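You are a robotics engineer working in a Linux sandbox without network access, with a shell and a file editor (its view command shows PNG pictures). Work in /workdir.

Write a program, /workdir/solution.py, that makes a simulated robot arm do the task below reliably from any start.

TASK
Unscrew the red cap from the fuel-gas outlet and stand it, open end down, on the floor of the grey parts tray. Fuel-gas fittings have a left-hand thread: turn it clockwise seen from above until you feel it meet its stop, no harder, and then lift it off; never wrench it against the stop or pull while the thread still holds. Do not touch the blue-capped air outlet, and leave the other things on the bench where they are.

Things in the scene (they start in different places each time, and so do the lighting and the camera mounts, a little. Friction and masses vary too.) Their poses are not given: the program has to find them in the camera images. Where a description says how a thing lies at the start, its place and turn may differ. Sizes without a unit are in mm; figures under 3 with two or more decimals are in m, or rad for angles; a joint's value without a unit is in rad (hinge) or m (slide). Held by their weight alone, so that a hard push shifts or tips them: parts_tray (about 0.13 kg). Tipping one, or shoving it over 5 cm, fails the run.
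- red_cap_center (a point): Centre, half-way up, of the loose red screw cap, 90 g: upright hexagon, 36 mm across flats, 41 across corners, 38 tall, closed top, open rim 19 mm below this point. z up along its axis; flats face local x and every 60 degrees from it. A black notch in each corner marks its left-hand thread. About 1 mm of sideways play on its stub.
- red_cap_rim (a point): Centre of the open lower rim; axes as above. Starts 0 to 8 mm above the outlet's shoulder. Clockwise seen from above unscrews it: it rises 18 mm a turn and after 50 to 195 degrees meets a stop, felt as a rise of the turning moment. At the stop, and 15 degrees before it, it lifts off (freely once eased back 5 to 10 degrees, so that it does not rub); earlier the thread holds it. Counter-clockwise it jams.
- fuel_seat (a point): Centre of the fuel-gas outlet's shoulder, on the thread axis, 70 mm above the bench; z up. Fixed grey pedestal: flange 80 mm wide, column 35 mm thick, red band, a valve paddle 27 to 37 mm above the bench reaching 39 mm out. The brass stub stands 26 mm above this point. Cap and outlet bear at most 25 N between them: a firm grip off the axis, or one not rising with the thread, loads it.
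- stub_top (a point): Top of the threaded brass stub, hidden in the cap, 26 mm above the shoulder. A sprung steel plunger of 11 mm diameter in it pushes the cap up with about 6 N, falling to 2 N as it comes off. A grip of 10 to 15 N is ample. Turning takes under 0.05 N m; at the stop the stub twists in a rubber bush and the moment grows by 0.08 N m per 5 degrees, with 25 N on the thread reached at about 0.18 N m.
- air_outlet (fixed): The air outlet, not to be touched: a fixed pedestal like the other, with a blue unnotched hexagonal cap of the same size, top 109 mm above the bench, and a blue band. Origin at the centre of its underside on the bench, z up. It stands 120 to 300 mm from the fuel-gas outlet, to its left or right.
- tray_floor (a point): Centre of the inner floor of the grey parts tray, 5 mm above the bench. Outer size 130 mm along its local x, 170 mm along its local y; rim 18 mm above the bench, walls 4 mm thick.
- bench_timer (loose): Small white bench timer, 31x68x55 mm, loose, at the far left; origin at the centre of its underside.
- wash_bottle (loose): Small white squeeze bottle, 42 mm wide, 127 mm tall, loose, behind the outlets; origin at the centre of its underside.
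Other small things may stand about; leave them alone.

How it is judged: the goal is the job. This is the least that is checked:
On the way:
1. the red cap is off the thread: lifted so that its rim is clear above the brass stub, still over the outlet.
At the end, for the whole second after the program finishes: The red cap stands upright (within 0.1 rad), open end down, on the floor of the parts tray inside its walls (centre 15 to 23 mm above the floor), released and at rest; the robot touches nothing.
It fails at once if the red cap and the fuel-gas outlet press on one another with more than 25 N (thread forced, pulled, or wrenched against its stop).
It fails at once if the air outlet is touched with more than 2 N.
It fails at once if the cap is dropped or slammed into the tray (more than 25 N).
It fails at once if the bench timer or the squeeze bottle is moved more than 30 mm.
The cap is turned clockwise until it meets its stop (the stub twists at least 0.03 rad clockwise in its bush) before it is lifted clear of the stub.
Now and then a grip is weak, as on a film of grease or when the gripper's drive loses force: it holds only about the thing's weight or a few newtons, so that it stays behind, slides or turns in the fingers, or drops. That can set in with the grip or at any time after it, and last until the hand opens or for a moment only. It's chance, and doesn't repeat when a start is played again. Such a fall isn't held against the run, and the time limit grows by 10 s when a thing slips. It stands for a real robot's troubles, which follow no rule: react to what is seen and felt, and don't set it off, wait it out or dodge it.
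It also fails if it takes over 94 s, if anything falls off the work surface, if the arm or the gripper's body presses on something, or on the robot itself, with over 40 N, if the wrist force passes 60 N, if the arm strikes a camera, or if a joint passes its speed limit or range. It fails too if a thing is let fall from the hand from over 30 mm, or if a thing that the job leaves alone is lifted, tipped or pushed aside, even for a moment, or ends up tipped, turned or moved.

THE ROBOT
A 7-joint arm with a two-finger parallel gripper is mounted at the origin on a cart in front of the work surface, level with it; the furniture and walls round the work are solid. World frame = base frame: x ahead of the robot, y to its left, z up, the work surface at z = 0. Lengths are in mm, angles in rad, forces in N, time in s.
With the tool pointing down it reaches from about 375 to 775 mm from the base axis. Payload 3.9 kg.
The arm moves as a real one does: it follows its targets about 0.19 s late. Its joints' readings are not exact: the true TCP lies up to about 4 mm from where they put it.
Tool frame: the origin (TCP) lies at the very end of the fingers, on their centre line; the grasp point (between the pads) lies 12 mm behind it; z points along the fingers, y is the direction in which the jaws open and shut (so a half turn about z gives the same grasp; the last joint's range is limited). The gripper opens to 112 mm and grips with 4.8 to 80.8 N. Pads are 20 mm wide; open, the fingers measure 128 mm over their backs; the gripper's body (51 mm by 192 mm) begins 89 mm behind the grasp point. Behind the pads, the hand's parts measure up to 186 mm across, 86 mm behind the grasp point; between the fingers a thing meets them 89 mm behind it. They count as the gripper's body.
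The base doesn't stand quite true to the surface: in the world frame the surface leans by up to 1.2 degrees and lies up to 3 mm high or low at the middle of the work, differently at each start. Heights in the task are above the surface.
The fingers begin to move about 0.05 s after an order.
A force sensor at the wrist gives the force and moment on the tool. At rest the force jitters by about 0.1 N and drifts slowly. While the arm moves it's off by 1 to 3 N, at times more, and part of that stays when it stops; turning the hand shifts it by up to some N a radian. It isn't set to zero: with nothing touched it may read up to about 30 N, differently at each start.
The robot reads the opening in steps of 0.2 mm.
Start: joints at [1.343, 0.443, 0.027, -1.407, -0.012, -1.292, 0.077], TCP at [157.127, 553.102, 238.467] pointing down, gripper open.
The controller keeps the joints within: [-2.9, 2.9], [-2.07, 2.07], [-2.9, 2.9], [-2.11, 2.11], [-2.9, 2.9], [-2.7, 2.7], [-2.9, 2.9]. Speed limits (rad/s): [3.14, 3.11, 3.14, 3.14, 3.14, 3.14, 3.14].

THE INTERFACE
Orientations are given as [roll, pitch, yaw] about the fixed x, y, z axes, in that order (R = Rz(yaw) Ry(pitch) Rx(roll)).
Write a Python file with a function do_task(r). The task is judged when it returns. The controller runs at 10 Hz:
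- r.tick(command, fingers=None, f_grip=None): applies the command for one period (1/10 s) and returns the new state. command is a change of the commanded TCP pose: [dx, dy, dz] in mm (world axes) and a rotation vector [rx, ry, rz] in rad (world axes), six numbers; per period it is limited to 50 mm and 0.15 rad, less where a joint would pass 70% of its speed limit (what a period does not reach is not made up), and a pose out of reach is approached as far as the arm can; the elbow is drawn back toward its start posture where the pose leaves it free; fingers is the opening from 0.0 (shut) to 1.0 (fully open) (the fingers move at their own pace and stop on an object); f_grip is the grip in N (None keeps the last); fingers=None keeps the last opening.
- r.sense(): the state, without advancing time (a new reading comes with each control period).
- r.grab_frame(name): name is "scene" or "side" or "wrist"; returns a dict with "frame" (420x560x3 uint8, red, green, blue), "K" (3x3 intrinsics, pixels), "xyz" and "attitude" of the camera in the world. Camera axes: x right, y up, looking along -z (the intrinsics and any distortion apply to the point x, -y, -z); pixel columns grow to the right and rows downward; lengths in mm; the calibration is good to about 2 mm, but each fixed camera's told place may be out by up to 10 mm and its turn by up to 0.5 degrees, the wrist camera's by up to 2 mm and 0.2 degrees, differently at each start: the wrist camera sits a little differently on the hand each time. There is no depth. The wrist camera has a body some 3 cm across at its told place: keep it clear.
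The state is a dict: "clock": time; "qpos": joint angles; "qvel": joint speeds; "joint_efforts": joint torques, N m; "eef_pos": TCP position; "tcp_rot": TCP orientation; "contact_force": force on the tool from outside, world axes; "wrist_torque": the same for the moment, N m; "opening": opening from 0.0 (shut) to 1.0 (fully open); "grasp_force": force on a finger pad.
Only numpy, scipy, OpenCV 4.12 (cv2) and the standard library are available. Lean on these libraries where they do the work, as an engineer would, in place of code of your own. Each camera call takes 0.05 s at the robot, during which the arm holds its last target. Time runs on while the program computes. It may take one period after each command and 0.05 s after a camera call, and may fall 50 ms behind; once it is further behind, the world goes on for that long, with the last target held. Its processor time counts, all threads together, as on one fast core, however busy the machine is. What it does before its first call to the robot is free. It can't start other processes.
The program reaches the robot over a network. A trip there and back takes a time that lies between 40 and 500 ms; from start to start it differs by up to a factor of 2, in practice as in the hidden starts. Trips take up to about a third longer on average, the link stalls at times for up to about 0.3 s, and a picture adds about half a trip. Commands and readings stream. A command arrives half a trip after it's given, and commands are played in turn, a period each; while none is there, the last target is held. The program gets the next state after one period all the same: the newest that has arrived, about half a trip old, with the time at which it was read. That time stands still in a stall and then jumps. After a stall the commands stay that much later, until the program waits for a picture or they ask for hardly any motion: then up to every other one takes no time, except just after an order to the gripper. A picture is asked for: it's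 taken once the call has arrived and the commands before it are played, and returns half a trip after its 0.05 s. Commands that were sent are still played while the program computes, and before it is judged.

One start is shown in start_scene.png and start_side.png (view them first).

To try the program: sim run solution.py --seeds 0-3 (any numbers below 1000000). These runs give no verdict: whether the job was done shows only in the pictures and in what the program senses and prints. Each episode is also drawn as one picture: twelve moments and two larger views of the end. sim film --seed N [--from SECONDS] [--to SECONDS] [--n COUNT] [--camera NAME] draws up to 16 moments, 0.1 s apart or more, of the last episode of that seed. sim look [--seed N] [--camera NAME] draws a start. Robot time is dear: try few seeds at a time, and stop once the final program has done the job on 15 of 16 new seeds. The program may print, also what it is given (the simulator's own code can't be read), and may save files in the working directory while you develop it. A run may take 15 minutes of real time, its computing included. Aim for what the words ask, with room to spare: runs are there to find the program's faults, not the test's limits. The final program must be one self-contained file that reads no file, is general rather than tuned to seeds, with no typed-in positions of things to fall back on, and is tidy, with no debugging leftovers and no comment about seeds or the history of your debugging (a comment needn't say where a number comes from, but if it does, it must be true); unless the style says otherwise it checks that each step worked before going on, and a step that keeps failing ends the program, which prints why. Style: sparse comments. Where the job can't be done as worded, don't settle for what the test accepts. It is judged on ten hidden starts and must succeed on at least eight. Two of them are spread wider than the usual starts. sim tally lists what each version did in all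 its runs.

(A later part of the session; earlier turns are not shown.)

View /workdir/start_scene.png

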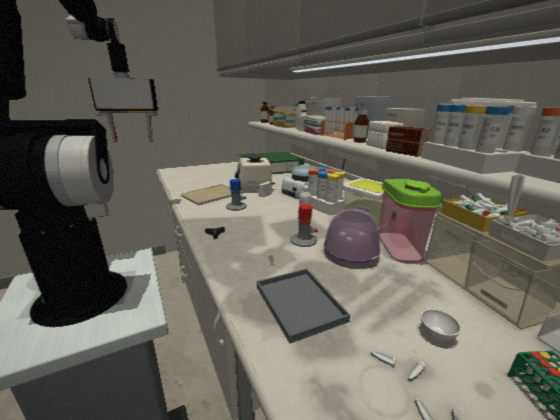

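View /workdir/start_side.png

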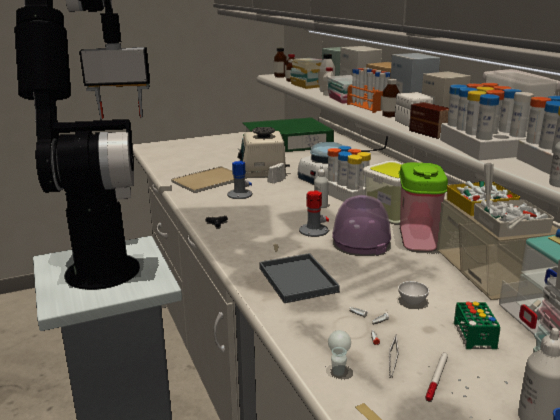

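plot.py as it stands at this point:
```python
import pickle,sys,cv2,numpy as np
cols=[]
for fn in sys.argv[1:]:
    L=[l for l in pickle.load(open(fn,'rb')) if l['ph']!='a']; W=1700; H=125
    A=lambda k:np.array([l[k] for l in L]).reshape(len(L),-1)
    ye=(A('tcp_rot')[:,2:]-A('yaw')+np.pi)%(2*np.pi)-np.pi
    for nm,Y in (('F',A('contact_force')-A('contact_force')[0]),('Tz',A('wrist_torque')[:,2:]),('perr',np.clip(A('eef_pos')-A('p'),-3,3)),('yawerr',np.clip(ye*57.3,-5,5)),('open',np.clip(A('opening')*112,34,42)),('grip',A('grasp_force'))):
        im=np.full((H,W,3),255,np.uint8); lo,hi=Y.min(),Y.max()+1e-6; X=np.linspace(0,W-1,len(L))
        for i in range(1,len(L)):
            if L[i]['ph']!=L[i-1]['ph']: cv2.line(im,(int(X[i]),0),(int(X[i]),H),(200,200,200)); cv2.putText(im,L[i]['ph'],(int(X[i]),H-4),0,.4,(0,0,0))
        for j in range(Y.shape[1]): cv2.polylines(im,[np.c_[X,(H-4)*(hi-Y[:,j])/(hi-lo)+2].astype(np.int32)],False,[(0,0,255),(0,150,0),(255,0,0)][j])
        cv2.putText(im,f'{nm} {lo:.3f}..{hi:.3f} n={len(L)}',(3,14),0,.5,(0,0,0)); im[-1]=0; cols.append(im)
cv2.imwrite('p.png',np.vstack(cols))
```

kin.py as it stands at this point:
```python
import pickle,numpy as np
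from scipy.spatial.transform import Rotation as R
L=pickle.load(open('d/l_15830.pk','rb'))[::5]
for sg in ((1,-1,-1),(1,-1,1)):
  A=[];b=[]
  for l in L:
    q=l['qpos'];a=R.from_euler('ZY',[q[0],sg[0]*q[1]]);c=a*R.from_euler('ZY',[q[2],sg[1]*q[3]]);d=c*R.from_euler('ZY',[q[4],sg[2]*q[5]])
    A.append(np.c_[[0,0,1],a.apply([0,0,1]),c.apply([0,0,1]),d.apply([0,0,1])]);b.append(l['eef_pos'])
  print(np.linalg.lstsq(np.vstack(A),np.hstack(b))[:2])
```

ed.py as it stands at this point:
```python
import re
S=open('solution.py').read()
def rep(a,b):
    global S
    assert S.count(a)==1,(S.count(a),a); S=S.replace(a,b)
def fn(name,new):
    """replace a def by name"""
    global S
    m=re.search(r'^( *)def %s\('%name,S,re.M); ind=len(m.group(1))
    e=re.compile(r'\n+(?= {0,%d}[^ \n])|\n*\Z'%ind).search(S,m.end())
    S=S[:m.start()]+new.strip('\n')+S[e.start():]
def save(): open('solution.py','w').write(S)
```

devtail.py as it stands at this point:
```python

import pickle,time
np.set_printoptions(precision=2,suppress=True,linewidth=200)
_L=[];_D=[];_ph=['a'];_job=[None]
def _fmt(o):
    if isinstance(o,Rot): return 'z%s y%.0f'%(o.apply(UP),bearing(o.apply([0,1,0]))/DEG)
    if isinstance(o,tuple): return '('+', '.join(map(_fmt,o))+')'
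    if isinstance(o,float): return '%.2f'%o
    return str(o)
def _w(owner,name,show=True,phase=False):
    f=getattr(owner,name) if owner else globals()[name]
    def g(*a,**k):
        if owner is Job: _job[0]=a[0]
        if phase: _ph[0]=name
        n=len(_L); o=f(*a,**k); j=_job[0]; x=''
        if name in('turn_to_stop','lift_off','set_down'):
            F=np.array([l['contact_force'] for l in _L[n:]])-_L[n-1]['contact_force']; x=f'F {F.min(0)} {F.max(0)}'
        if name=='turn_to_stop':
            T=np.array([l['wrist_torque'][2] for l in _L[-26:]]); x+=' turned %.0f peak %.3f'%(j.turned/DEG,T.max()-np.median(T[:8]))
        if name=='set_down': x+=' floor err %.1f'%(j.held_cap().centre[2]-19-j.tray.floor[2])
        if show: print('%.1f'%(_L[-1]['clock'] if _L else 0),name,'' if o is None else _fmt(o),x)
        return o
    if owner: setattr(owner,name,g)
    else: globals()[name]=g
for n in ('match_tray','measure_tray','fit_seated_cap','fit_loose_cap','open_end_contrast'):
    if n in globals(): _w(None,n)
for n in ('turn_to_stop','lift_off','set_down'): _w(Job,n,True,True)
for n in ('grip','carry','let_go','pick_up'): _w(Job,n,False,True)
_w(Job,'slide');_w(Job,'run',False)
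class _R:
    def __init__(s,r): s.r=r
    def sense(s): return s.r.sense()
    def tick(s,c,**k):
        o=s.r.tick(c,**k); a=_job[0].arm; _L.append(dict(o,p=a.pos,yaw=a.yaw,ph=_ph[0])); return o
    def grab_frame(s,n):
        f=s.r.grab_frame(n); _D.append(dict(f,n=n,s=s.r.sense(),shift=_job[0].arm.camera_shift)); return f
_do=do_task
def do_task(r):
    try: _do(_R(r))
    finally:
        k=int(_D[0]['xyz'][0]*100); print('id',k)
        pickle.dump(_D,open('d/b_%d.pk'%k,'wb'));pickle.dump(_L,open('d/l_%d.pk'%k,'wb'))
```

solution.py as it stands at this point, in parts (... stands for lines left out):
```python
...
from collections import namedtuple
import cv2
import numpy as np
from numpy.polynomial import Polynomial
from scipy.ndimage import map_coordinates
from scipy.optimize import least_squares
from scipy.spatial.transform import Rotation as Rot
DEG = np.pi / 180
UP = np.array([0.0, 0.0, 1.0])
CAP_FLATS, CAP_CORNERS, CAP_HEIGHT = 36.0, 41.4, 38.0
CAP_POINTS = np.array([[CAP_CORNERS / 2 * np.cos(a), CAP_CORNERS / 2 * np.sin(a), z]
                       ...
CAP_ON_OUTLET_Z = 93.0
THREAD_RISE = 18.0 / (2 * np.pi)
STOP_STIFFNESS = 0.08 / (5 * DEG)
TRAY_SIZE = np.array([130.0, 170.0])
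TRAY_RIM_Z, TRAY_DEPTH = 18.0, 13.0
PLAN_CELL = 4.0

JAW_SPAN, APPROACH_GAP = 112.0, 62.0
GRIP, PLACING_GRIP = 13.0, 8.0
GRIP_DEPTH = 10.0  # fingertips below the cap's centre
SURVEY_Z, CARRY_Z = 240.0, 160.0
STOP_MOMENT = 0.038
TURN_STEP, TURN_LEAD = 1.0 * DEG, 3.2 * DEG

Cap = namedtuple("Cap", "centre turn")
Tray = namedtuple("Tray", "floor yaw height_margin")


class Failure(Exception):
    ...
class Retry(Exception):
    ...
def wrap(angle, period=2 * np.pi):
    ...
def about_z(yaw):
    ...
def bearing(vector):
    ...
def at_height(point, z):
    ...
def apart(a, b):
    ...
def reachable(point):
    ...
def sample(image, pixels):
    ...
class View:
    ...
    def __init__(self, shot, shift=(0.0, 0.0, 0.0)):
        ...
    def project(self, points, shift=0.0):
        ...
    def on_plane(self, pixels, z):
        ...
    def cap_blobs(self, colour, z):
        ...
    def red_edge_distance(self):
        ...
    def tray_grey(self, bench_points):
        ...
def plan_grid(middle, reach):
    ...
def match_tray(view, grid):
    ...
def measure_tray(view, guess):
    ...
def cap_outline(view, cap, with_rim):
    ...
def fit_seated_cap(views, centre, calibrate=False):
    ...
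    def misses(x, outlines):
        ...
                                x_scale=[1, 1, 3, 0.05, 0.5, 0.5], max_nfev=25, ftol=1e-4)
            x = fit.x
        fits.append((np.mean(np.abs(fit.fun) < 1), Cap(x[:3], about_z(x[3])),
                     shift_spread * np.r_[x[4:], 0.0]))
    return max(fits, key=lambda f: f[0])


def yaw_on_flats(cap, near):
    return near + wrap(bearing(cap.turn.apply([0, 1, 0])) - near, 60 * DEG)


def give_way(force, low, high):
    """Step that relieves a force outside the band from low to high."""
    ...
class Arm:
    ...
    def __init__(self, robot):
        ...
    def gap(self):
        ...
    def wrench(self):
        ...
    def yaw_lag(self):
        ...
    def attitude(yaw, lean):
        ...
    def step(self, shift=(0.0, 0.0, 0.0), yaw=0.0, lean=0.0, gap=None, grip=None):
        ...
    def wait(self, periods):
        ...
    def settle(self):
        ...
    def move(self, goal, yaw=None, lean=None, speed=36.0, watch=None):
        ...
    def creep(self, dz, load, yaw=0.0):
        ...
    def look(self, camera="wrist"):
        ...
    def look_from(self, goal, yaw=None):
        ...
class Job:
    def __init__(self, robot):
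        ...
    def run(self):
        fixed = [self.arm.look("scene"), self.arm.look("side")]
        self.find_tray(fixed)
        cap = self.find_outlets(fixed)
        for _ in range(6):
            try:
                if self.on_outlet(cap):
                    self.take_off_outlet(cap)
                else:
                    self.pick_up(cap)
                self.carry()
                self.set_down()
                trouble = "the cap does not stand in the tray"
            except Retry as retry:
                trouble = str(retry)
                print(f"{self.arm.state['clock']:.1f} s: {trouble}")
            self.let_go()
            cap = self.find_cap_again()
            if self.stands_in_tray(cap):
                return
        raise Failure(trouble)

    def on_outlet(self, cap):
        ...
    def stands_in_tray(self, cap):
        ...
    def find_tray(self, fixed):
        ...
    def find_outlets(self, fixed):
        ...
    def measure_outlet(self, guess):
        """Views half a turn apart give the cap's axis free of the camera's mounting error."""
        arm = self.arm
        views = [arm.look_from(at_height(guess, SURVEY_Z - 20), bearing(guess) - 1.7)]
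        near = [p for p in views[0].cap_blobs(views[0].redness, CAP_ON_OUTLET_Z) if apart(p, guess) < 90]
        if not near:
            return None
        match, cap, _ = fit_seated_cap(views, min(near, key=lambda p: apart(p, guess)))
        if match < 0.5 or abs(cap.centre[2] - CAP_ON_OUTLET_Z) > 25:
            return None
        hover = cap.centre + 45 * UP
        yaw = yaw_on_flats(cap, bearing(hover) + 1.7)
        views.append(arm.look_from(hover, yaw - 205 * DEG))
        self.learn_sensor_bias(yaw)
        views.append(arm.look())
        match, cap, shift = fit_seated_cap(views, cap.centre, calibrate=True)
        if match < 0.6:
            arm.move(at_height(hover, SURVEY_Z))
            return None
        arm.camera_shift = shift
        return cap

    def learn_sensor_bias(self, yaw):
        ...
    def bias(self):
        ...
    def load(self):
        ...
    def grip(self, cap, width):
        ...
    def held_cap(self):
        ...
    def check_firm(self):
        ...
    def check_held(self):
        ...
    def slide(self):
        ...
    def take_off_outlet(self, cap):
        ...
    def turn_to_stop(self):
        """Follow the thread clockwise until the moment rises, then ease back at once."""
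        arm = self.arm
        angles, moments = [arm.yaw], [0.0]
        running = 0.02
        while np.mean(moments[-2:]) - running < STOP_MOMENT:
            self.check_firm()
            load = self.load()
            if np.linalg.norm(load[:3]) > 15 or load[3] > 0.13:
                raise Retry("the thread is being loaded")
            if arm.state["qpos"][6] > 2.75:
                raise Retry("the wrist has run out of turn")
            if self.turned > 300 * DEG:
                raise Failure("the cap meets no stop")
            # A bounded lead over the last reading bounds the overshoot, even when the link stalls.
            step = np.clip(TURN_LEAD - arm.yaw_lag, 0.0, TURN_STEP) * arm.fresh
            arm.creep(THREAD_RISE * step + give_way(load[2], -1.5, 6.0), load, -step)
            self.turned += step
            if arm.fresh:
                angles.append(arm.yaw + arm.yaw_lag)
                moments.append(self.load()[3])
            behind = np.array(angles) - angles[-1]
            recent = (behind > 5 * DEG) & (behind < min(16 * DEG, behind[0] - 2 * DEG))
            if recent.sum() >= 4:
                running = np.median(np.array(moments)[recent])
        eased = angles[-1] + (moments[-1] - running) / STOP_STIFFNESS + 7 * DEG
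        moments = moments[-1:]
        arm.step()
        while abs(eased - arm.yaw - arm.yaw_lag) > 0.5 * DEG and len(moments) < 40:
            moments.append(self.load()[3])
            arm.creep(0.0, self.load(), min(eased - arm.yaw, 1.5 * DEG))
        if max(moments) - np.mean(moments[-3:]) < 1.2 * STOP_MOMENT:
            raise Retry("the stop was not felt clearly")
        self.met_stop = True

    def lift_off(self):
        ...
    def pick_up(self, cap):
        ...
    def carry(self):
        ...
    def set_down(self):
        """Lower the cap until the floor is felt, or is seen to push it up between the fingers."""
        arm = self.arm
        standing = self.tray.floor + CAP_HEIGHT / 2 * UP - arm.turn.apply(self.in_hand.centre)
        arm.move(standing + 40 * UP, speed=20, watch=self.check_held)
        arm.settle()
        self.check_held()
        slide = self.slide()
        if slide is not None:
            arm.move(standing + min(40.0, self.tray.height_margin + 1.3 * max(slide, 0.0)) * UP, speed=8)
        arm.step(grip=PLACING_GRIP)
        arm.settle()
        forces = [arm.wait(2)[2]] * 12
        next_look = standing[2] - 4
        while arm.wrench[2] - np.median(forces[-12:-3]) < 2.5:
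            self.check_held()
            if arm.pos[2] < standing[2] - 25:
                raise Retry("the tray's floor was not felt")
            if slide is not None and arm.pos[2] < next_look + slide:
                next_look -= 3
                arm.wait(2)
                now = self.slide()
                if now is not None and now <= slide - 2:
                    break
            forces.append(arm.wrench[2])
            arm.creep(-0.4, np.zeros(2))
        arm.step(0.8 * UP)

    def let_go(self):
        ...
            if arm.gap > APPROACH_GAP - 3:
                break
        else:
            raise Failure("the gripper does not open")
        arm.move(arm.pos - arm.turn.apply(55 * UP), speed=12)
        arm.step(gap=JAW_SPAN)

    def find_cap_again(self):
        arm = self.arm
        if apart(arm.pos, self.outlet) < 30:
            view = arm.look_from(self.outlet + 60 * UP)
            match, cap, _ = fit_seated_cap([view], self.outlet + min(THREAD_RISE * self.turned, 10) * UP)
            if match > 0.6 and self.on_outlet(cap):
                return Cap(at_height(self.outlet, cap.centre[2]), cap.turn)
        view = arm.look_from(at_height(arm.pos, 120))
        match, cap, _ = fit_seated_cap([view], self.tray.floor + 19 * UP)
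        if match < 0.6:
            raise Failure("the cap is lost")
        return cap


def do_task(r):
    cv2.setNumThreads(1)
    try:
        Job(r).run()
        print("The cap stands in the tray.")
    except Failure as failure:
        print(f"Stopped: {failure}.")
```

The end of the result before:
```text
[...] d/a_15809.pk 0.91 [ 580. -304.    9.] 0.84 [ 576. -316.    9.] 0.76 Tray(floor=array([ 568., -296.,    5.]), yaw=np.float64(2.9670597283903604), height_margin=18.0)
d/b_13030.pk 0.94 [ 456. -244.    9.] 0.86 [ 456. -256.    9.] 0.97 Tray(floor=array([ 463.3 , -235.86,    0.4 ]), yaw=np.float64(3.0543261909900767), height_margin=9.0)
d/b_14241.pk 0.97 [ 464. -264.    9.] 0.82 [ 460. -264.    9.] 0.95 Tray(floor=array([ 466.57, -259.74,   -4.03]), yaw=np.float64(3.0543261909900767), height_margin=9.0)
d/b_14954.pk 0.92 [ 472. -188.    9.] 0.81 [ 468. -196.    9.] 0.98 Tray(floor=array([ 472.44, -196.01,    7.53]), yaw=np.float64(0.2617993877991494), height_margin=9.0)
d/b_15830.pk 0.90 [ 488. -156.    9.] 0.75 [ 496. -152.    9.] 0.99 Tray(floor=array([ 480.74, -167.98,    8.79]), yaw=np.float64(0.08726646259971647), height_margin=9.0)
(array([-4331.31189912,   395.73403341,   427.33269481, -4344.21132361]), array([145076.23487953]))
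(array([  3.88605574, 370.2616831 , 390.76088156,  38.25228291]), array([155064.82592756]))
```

```bash
cd /workdir; sed -i "s/('match_tray','measure_tray'/('measure_tray'/; s/T=np.array(\[l\['wrist_torque'\]\[2\] for l in _L\[-26:\]\])/T=np.array([l['wrist_torque'][2]-j.bias_curve[3](l['tcp_rot'][2]) for l in _L[-34:]])/" devtail.py; cat solution.py devtail.py > dev.py && sim run dev.py --seeds 5-10
```

```text
seed 5: ran (45.52 s, 0.42 s of it while the program computed)
  peaks (forces smoothed over 0.04 s; joint_speed as a share of its limit): {'wrist_N': 8.41, 'joint_speed': 0.46}
  printed:
    4.7 measure_tray ([ 466.59 -255.62   -3.77], 3.05, 9.00) 
    7.7 fit_seated_cap (0.95, ([494.88 -62.19  91.03], z[0. 0. 1.] y137), [0. 0. 0.]) 
    14.2 fit_seated_cap (0.94, ([496.13 -62.51  90.03], z[0. 0. 1.] y136), [-1.14 -0.26  0.  ]) 
    31.0 turn_to_stop  F [-1.13 -3.78 -3.55] [3.78 0.64 1.84] turned 90 peak 0.079
    33.2 slide 0.50 
    34.6 lift_off  F [-0.58 -2.03 -2.01] [ 0.89 -0.03  0.19]
    37.5 slide 0.00 
    41.8 set_down  F [-1.48 -1.54 -0.96] [0.56 1.25 7.43] floor err -0.0
    44.0 fit_seated_cap (0.96, ([ 467.14 -255.61   15.33], z[0. 0. 1.] y119), [0. 0. 0.]) 
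    The cap stands in the tray.
    id 14241
seed 6: ran (52.58 s, 0.49 s of it while the program computed)
  peaks (forces smoothed over 0.04 s; joint_speed as a share of its limit): {'wrist_N': 8.37, 'joint_speed': 0.47}
  printed:
    4.6 measure_tray ([ 480.65 -167.98    8.33], 0.09, 9.00) 
    7.7 fit_seated_cap (0.94, ([434.42 290.83 100.78], z[0. 0. 1.] y66), [0. 0. 0.]) 
    14.0 fit_seated_cap (0.96, ([435.85 290.15  98.2 ], z[0. 0. 1.] y66), [-1.1 -1.9  0. ]) 
    35.5 turn_to_stop  F [-0.59 -5.7  -4.73] [4.95 2.78 2.95] turned 106 peak 0.086
    37.6 slide 0.50 
    38.9 lift_off  F [-0.58 -1.14 -2.97] [ 1.95  0.57 -0.23]
    43.5 slide 0.50 
    48.5 slide 0.00 
    48.9 set_down  F [-0.83 -0.45 -1.45] [0.89 2.22 7.54] floor err -2.5
    51.1 fit_seated_cap (0.92, ([ 481.86 -167.07   26.79], z[0. 0. 1.] y93), [0. 0. 0.]) 
    The cap stands in the tray.
    id 15830
seed 7: ran (46.97 s, 0.42 s of it while the program computed)
  peaks (forces smoothed over 0.04 s; joint_speed as a share of its limit): {'wrist_N': 12.32, 'joint_speed': 0.6}
  printed:
    4.8 measure_tray ([ 383.03 -203.8    -0.87], 0.35, 9.00) 
    7.4 fit_seated_cap (0.92, ([469.88  92.43 100.25], z[0. 0. 1.] y108), [0. 0. 0.]) 
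    14.1 fit_seated_cap (0.95, ([470.09  91.15  95.52], z[0. 0. 1.] y107), [-0.  -2.3  0. ]) 
    24.6 s: the grip on the cap gave way
    26.7 fit_seated_cap (0.99, ([469.83  91.05  99.66], z[0. 0. 1.] y114), [0. 0. 0.]) 
    32.9 turn_to_stop  F [-2.23 -4.75 -5.85] [5.08 1.31 2.95] turned 71 peak 0.101
    35.1 slide -0.50 
    36.5 lift_off  F [-0.4  -0.34 -0.96] [1.73 0.44 1.09]
    39.8 slide -1.50 
    42.9 set_down  F [-0.5  -0.44 -0.57] [1.28 1.77 8.28] floor err 4.3
    45.3 fit_seated_cap (1.00, ([ 383.45 -203.04   18.61], z[0. 0. 1.] y112), [0. 0. 0.]) 
    The cap stands in the tray.
    id 11477
seed 8: ran (44.36 s, 0.45 s of it while the program computed)
  peaks (forces smoothed over 0.04 s; joint_speed as a share of its limit): {'wrist_N': 10.98, 'joint_speed': 0.52}
  printed:
    5.0 measure_tray ([ 472.38 -244.05    6.95], 2.97, 9.00) 
    8.1 fit_seated_cap (1.00, ([402.79 225.23  96.87], z[0. 0. 1.] y77), [0. 0. 0.]) 
    14.6 fit_seated_cap (0.99, ([403.72 223.54  95.87], z[0. 0. 1.] y77), [-0.08 -2.1   0.  ]) 
    27.5 turn_to_stop  F [-1.3  -3.62 -3.96] [2.81 2.11 5.47] turned 58 peak 0.086
    29.7 slide 1.00 
    31.1 lift_off  F [-0.49 -1.04 -3.02] [ 1.11  0.4  -0.03]
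    35.4 slide 0.00 
    40.3 slide 0.00 
    40.7 set_down  F [-1.13 -0.31 -1.12] [ 0.76  2.54 10.22] floor err -3.2
    42.9 fit_seated_cap (0.97, ([ 472.73 -243.06   23.95], z[0. 0. 1.] y64), [0. 0. 0.]) 
    The cap stands in the tray.
    id 12384
seed 9: ran (60.64 s, 0.42 s of it while the program computed)
  peaks (forces smoothed over 0.04 s; joint_speed as a share of its limit): {'wrist_N': 9.21, 'joint_speed': 0.61}
  printed:
    4.4 measure_tray ([ 423.69 -212.01    3.2 ], 3.05, 9.00) 
    6.8 fit_seated_cap (0.95, ([499.06 171.45  75.67], z[0. 0. 1.] y112), [0. 0. 0.]) 
    13.2 fit_seated_cap (0.91, ([500.84 167.39  83.11], z[0. 0. 1.] y112), [-1.46 -2.71  0.  ]) 
    44.7 turn_to_stop  F [-3.84 -1.84 -6.17] [5.02 4.93 3.57] turned 215 peak 0.088
    46.9 slide 0.00 
    48.3 lift_off  F [-1.94 -0.49 -3.46] [ 0.6   1.45 -0.01]
    52.1 slide -0.50 
    56.6 set_down  F [-1.06 -1.07 -1.27] [0.66 1.23 7.33] floor err -1.4
    59.0 fit_seated_cap (0.93, ([ 424.33 -212.37   21.06], z[0. 0. 1.] y89), [0. 0. 0.]) 
    The cap stands in the tray.
    id 13302
seed 10: ran (48.86 s, 0.47 s of it while the program computed)
  peaks (forces smoothed over 0.04 s; joint_speed as a share of its limit): {'wrist_N': 10.74, 'joint_speed': 0.54}
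  printed:
    4.8 measure_tray ([ 371.95 -224.      4.76], 2.97, 9.00) 
    7.8 fit_seated_cap (1.00, ([575.27 156.43  95.96], z[0. 0. 1.] y86), [0. 0. 0.]) 
    14.7 fit_seated_cap (0.97, ([574.5  154.35  93.75], z[0. 0. 1.] y86), [ 0.75 -2.45  0.  ]) 
    33.1 turn_to_stop  F [-0.88 -0.84 -3.6 ] [4.65 2.51 2.  ] turned 110 peak 0.082
    35.3 slide 0.50 
    36.6 lift_off  F [-0.88 -0.48 -2.87] [ 0.92  0.43 -0.17]
    40.6 slide 0.00 
    45.1 set_down  F [-0.79 -0.91 -0.3 ] [0.82 1.54 8.37] floor err -1.4
    47.3 fit_seated_cap (0.98, ([ 372.91 -223.62   23.09], z[0. 0. 1.] y108), [0. 0. 0.]) 
    The cap stands in the tray.
    id 12572
seed 5 drawn, picture: /workdir/pics/film_16_5.png
seed 6 drawn, picture: /workdir/pics/film_16_6.png
seed 7 drawn, picture: /workdir/pics/film_16_7.png
seed 8 drawn, picture: /workdir/pics/film_16_8.png
seed 9 drawn, picture: /workdir/pics/film_16_9.png
seed 10 drawn, picture: /workdir/pics/film_16_10.png
6 run
```

View /workdir/pics/film_16_9.png

```bash
cd /workdir; python3 plot.py d/l_13302.pk d/l_11477.pk; cat > kin.py <<'E'
import pickle,numpy as np,itertools
from scipy.spatial.transform import Rotation as R
np.set_printoptions(precision=1,suppress=True,linewidth=200)
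L=pickle.load(open('d/l_13302.pk','rb')); T=[l for l in L if l['ph']=='turn_to_stop']
print(max(l['qpos'][6] for l in L), np.ptp([l['tcp_rot'][2] for l in T])*57.3)
L=L[::5]+pickle.load(open('d/l_15830.pk','rb'))[::5]
for sg in itertools.product((1,-1),repeat=2):
  A=[];b=[];e=0
  for l in L:
    q=l['qpos'];a=R.from_euler('ZY',[q[0],q[1]]);c=a*R.from_euler('ZY',[sg[0]*q[2],-q[3]]);d=c*R.from_euler('ZY',[sg[1]*q[4],-q[5]])
    e+=np.abs(d.apply([0,0,1])[:2]).sum()
    A.append(np.c_[[0,0,1],R.from_euler('z',q[0]).as_matrix()[:,:2],a.as_matrix()[:,[0,2]],c.as_matrix(),(a*R.from_euler('z',sg[0]*q[2])).as_matrix()[:,0]]);b.append(l['eef_pos'])
  print(sg,e,np.linalg.lstsq(np.vstack(A),np.hstack(b))[:2])
E
python3 kin.py
```

View /workdir/p.png

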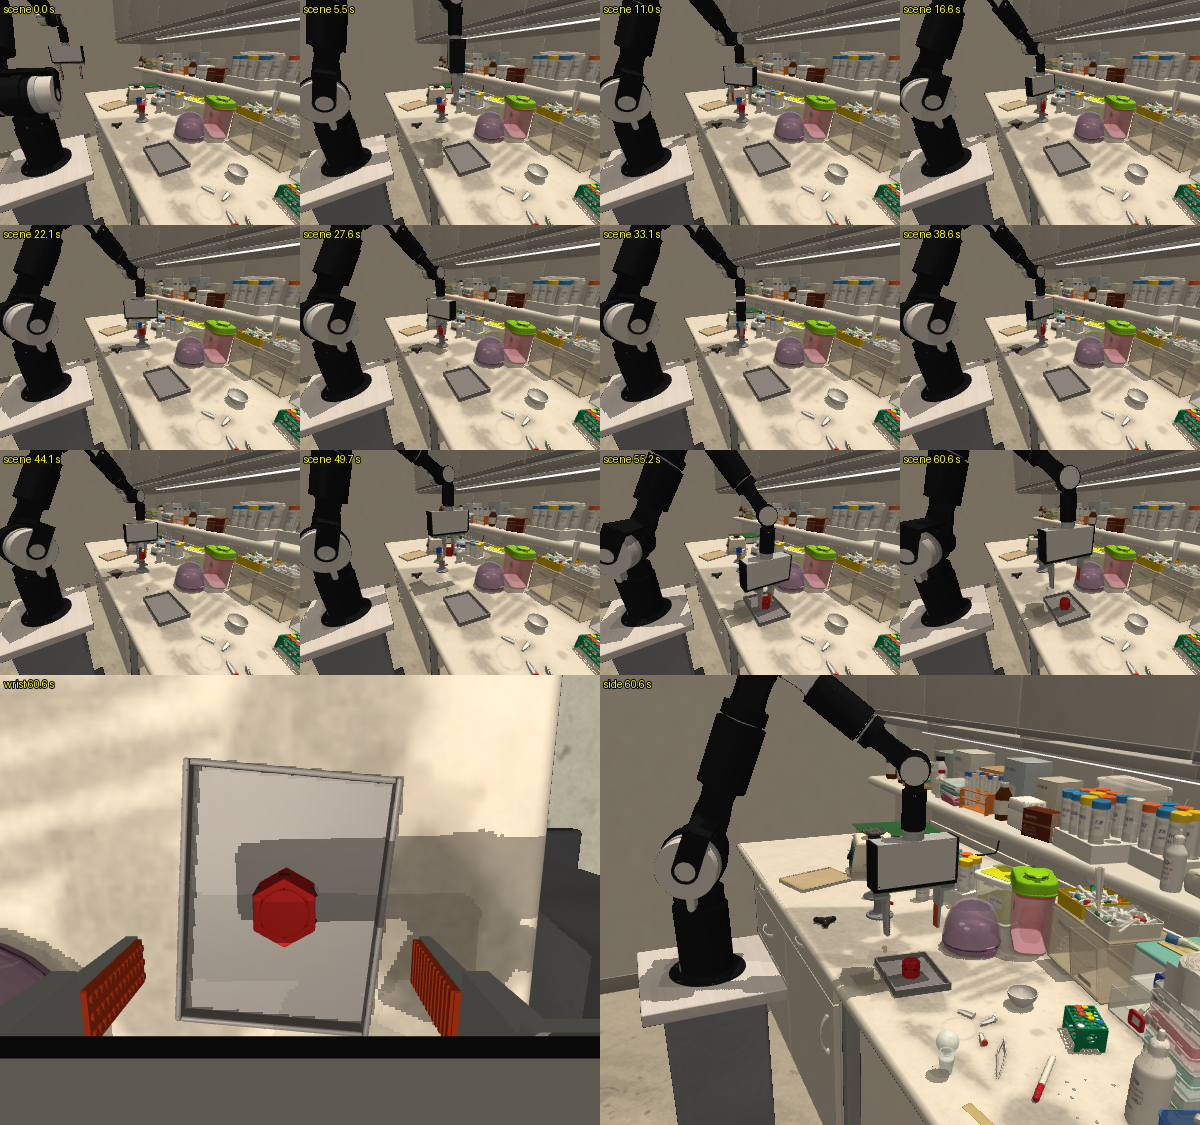

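```text
2.13004632495594 214.76571331050204
(1, 1) 0.5920023288191467 (array([ -63.9,   -4.7,   78.8,    7.8,  457.2,    1.6, -117.2,  382.7,    5.9]), array([1806.1]))
(1, -1) 30.960704532172116 (array([ -63.9,   -4.7,   78.8,    7.8,  457.2,    1.6, -117.2,  382.7,    5.9]), array([1806.1]))
(-1, 1) 30.800796086766482 (array([-149. ,  -43.6, -161.3,  746. ,  552.7,    4.1,  124.9,  382.8, -745.5]), array([30357.6]))
(-1, -1) 0.5879256132446193 (array([-149. ,  -43.6, -161.3,  746. ,  552.7,    4.1,  124.9,  382.8, -745.5]), array([30357.6]))
```

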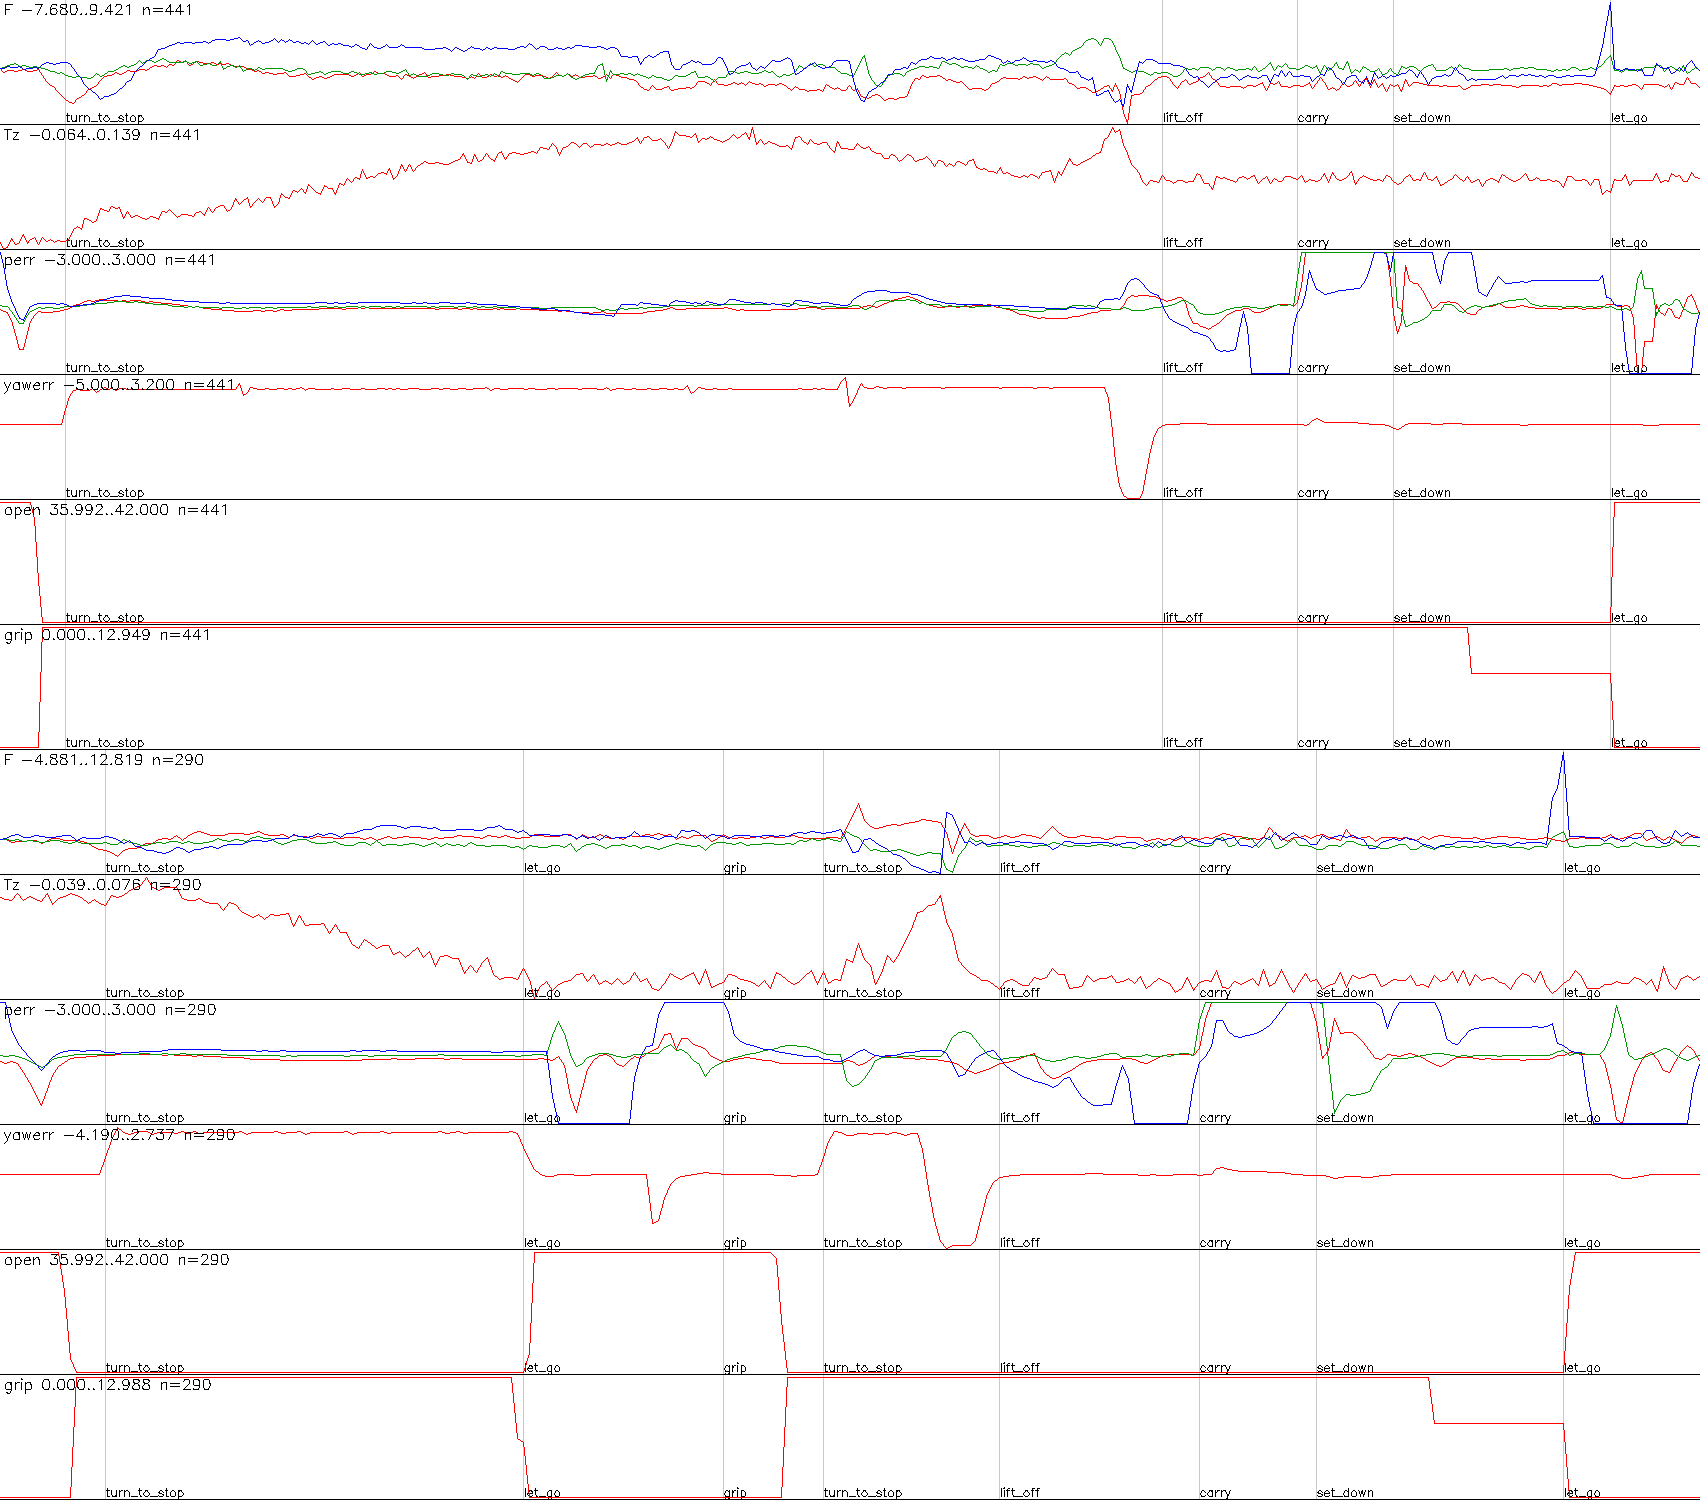

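```bash
cd /workdir; cat > e2.py <<'E'
from ed import *
rep('STOP_MOMENT = 0.038','STOP_MOMENT = 0.034')
rep('running = 0.02\n','running = 0.015\n')
rep('''        moments = moments[-1:]
        arm.step()
''','''        moments = moments[-1:]
''')
rep('1.2 * STOP_MOMENT','1.35 * STOP_MOMENT')
rep('205 * DEG','215 * DEG')
rep('bearing(hover) + 1.7','bearing(hover) + 1.85')
rep('arm.creep(-0.4, np.zeros(2))','arm.creep(-0.3, np.zeros(2))')
rep('yaw, 9.0)','yaw, 8.0)')
rep('''def yaw_on_flats(''','''def underside(turn):
    """How far the cap reaches below its centre."""
    return -turn.apply(CAP_POINTS)[:, 2].min()


def fit_loose_cap(views, place):
    """Fit a cap that stands or lies near place, either way round; gives (share matched, cap)."""
    fields = [v.red_edge_distance() for v in views]

    def misses(x, turn, outlines):
        turn = (Rot.from_rotvec(x[3:]) * turn).as_matrix()
        edges = [sample(f, v.project(x[:3] + o @ turn.T)) for v, f, o in zip(views, fields, outlines)]
        return np.concatenate(edges + [x[3:5] / 0.1, [(x[2] - place[2]) / 4]])

    standing = [about_z(a * DEG) for a in range(0, 60, 20)]
    lying = [Rot.from_euler("yz", [90, a], degrees=True) for a in range(0, 180, 30)]
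    fits = []
    for turn in standing + lying:
        cap, x = Cap(place, turn), np.r_[place, 0.0, 0.0, 0.0]
        for softness in (4.0, 0.6):
            outlines = [cap_outline(v, cap, True) for v in views]
            fit = least_squares(misses, x, args=(turn, outlines), loss="soft_l1", f_scale=softness,
                                x_scale=[1, 1, 3, 0.05, 0.05, 0.05], max_nfev=15, ftol=1e-3)
            x = fit.x
            cap = Cap(x[:3], Rot.from_rotvec(x[3:]) * turn)
        fits.append((fit.cost / len(fit.fun), np.mean(np.abs(fit.fun) < 1), cap))
    return min(fits, key=lambda f: f[0])[1:]


def yaw_on_flats(''')
fn('find_cap_again','''
    def find_cap_again(self):
        arm = self.arm
        if apart(arm.pos, self.outlet) < 30:
            view = arm.look_from(self.outlet + 65 * UP)
            match, cap, _ = fit_seated_cap([view], self.outlet + min(THREAD_RISE * self.turned, 10) * UP)
            if match > 0.6 and self.on_outlet(cap):
                return Cap(at_height(self.outlet, cap.centre[2]), cap.turn)
        cap = self.measure_loose_cap(self.held_cap().centre)
        if cap:
            return cap
        arm.move(at_height(arm.pos, SURVEY_Z))
        for camera in ("scene", "side"):
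            view = arm.look(camera)
            known_red = view.project(np.array([arm.pos, self.outlet - 40 * UP]))
            for place in view.cap_blobs(view.redness, CAP_HEIGHT / 2)[:3]:
                if np.linalg.norm(known_red - view.project(place), axis=1).min() > 10:
                    cap = self.measure_loose_cap(place)
                    if cap:
                        return cap
        raise Failure("the cap is lost")

    def measure_loose_cap(self, guess):
        arm = self.arm
        yaw = bearing(guess) + np.clip(arm.yaw - bearing(guess), -2.0, 2.0)
        hand = about_z(yaw)
        view = arm.look_from(at_height(guess, CARRY_Z), yaw)
        for place in view.cap_blobs(view.redness, self.tray.floor[2] + CAP_HEIGHT / 2):
            match, cap = fit_loose_cap([view], place)
            if match > 0.7:
                views = [arm.look_from(at_height(cap.centre, CARRY_Z) + hand.apply([-30, side, 0]))
                         for side in (-80, 80)]
                match, cap = fit_loose_cap([view] + views, cap.centre)
                if match > 0.7:
                    return cap
        return None
''')
save()
E
python3 e2.py; cat > drop.py <<'E'

_carry=Job.carry
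def _c(self,*a):
    if getattr(self,'dropped',0): return _carry(self,*a)
    self.dropped=1; rob=self.arm.robot; t=rob.tick; n=[0]; N=int(_D[0]['xyz'][0]*100)%12+6
    def tick(c,**k):
        n[0]+=1
        if n[0]==N: k['fingers']=37.0/112; print('DROP',N,self.arm.pos)
        if n[0]==N+3: k['fingers']=0.
        return t(c,**k)
    rob.tick=tick
    _carry(self,*a)
Job.carry=_c
E
cat solution.py devtail.py drop.py > devdrop.py; sim run devdrop.py --seeds 7-8;  sim run devdrop.py --seeds 1; python3 -c "
import pickle,cv2,numpy as np
cv2.imwrite('m.png',np.vstack([np.hstack([f['frame'][...,::-1] for f in pickle.load(open(f'd/b_{k}.pk','rb'))[-3:]]) for k in (11477,12384,15809)]))"
```

View /workdir/m.png

```text
seed 7: ran (37.85 s, 0.51 s of it while the program computed)
  peaks (forces smoothed over 0.04 s; joint_speed as a share of its limit): {'wrist_N': 4.6, 'joint_speed': 0.6}
  printed:
    4.8 measure_tray ([ 383.03 -203.79   -0.89], 0.35, 8.00) 
    7.4 fit_seated_cap (0.94, ([469.87  92.47 100.13], z[0. 0. 1.] y108), [0. 0. 0.]) 
    14.2 fit_seated_cap (0.96, ([470.1   91.17  95.89], z[0. 0. 1.] y108), [-0.03 -2.16  0.  ]) 
    27.5 turn_to_stop  F [-0.8  -3.03 -2.5 ] [3.84 0.8  2.78] turned 66 peak 0.053
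    29.7 slide 0.00 
    31.1 lift_off  F [-0.21 -1.84 -2.54] [ 1.6  -0.31  0.24]
    DROP 11 [426.3  -80.66 160.  ]
    32.7 s: the cap slipped out of the fingers
    35.3 fit_loose_cap (0.35, ([ 440.63 -312.73   -2.43], z[-0.16  0.14  0.98] y104)) 
    Stopped: the cap is lost.
    id 11477
seed 8: ran (39.04 s, 0.65 s of it while the program computed)
  peaks (forces smoothed over 0.04 s; joint_speed as a share of its limit): {'wrist_N': 7.3, 'joint_speed': 0.52}
  printed:
    5.0 measure_tray ([ 472.38 -244.05    6.95], 2.97, 8.00) 
    8.1 fit_seated_cap (1.00, ([402.87 225.05  97.47], z[0. 0. 1.] y76), [0. 0. 0.]) 
    14.8 fit_seated_cap (0.97, ([403.72 223.51  96.04], z[0. 0. 1.] y77), [-0.09 -2.03  0.  ]) 
    27.3 turn_to_stop  F [-1.19 -3.89 -3.45] [2.76 2.33 4.51] turned 57 peak 0.057
    29.5 slide 0.50 
    31.0 lift_off  F [-0.46 -1.65 -2.51] [ 1.02 -0.24  0.27]
    DROP 6 [412.56 179.72 160.  ]
    32.0 s: the cap slipped out of the fingers
    34.6 fit_loose_cap (0.98, ([460.66 132.75  19.2 ], z[0.99 0.15 0.01] y99)) 
    37.4 fit_loose_cap (0.91, ([460.63 132.64  18.18], z[ 0.99  0.15 -0.  ] y98)) 
    Stopped: the cap has fallen.
    id 12384
seed 7 drawn, picture: /workdir/pics/film_18_7.png
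seed 8 drawn, picture: /workdir/pics/film_18_8.png
2 run
seed 1: ran (44.28 s, 0.68 s of it while the program computed)
  peaks (forces smoothed over 0.04 s; joint_speed as a share of its limit): {'wrist_N': 8.13, 'joint_speed': 0.65}
  printed:
    5.1 measure_tray ([ 575.87 -299.98    4.27], 2.97, 8.00) 
    7.8 fit_seated_cap (0.83, ([584.01  68.99  93.83], z[0. 0. 1.] y107), [0. 0. 0.]) 
    14.5 fit_seated_cap (0.91, ([583.39  66.34  94.5 ], z[0. 0. 1.] y108), [ 0.76 -2.18  0.  ]) 
    28.1 turn_to_stop  F [-2.75 -6.5  -4.37] [3.88 0.09 4.68] turned 77 peak 0.068
    30.3 slide 1.00 
    31.7 lift_off  F [ 0.08 -0.92 -2.55] [ 1.54  0.32 -0.03]
    DROP 11 [ 579.81 -104.52  160.  ]
    33.3 s: the cap slipped out of the fingers
    35.9 fit_loose_cap (0.44, ([ 435.31 -177.88   23.74], z[-0.01 -0.11  0.99] y106)) 
    35.9 fit_loose_cap (0.65, ([ 583.26 -401.87  -64.79], z[-1.    0.09 -0.03] y-103)) 
    39.1 fit_loose_cap (0.97, ([359.35  58.34  15.31], z[ 0.54  0.84 -0.01] y147)) 
    Stopped: the arm does not reach its target.
    id 15809
seed 1 drawn, picture: /workdir/pics/film_19_1.png
1 run
```

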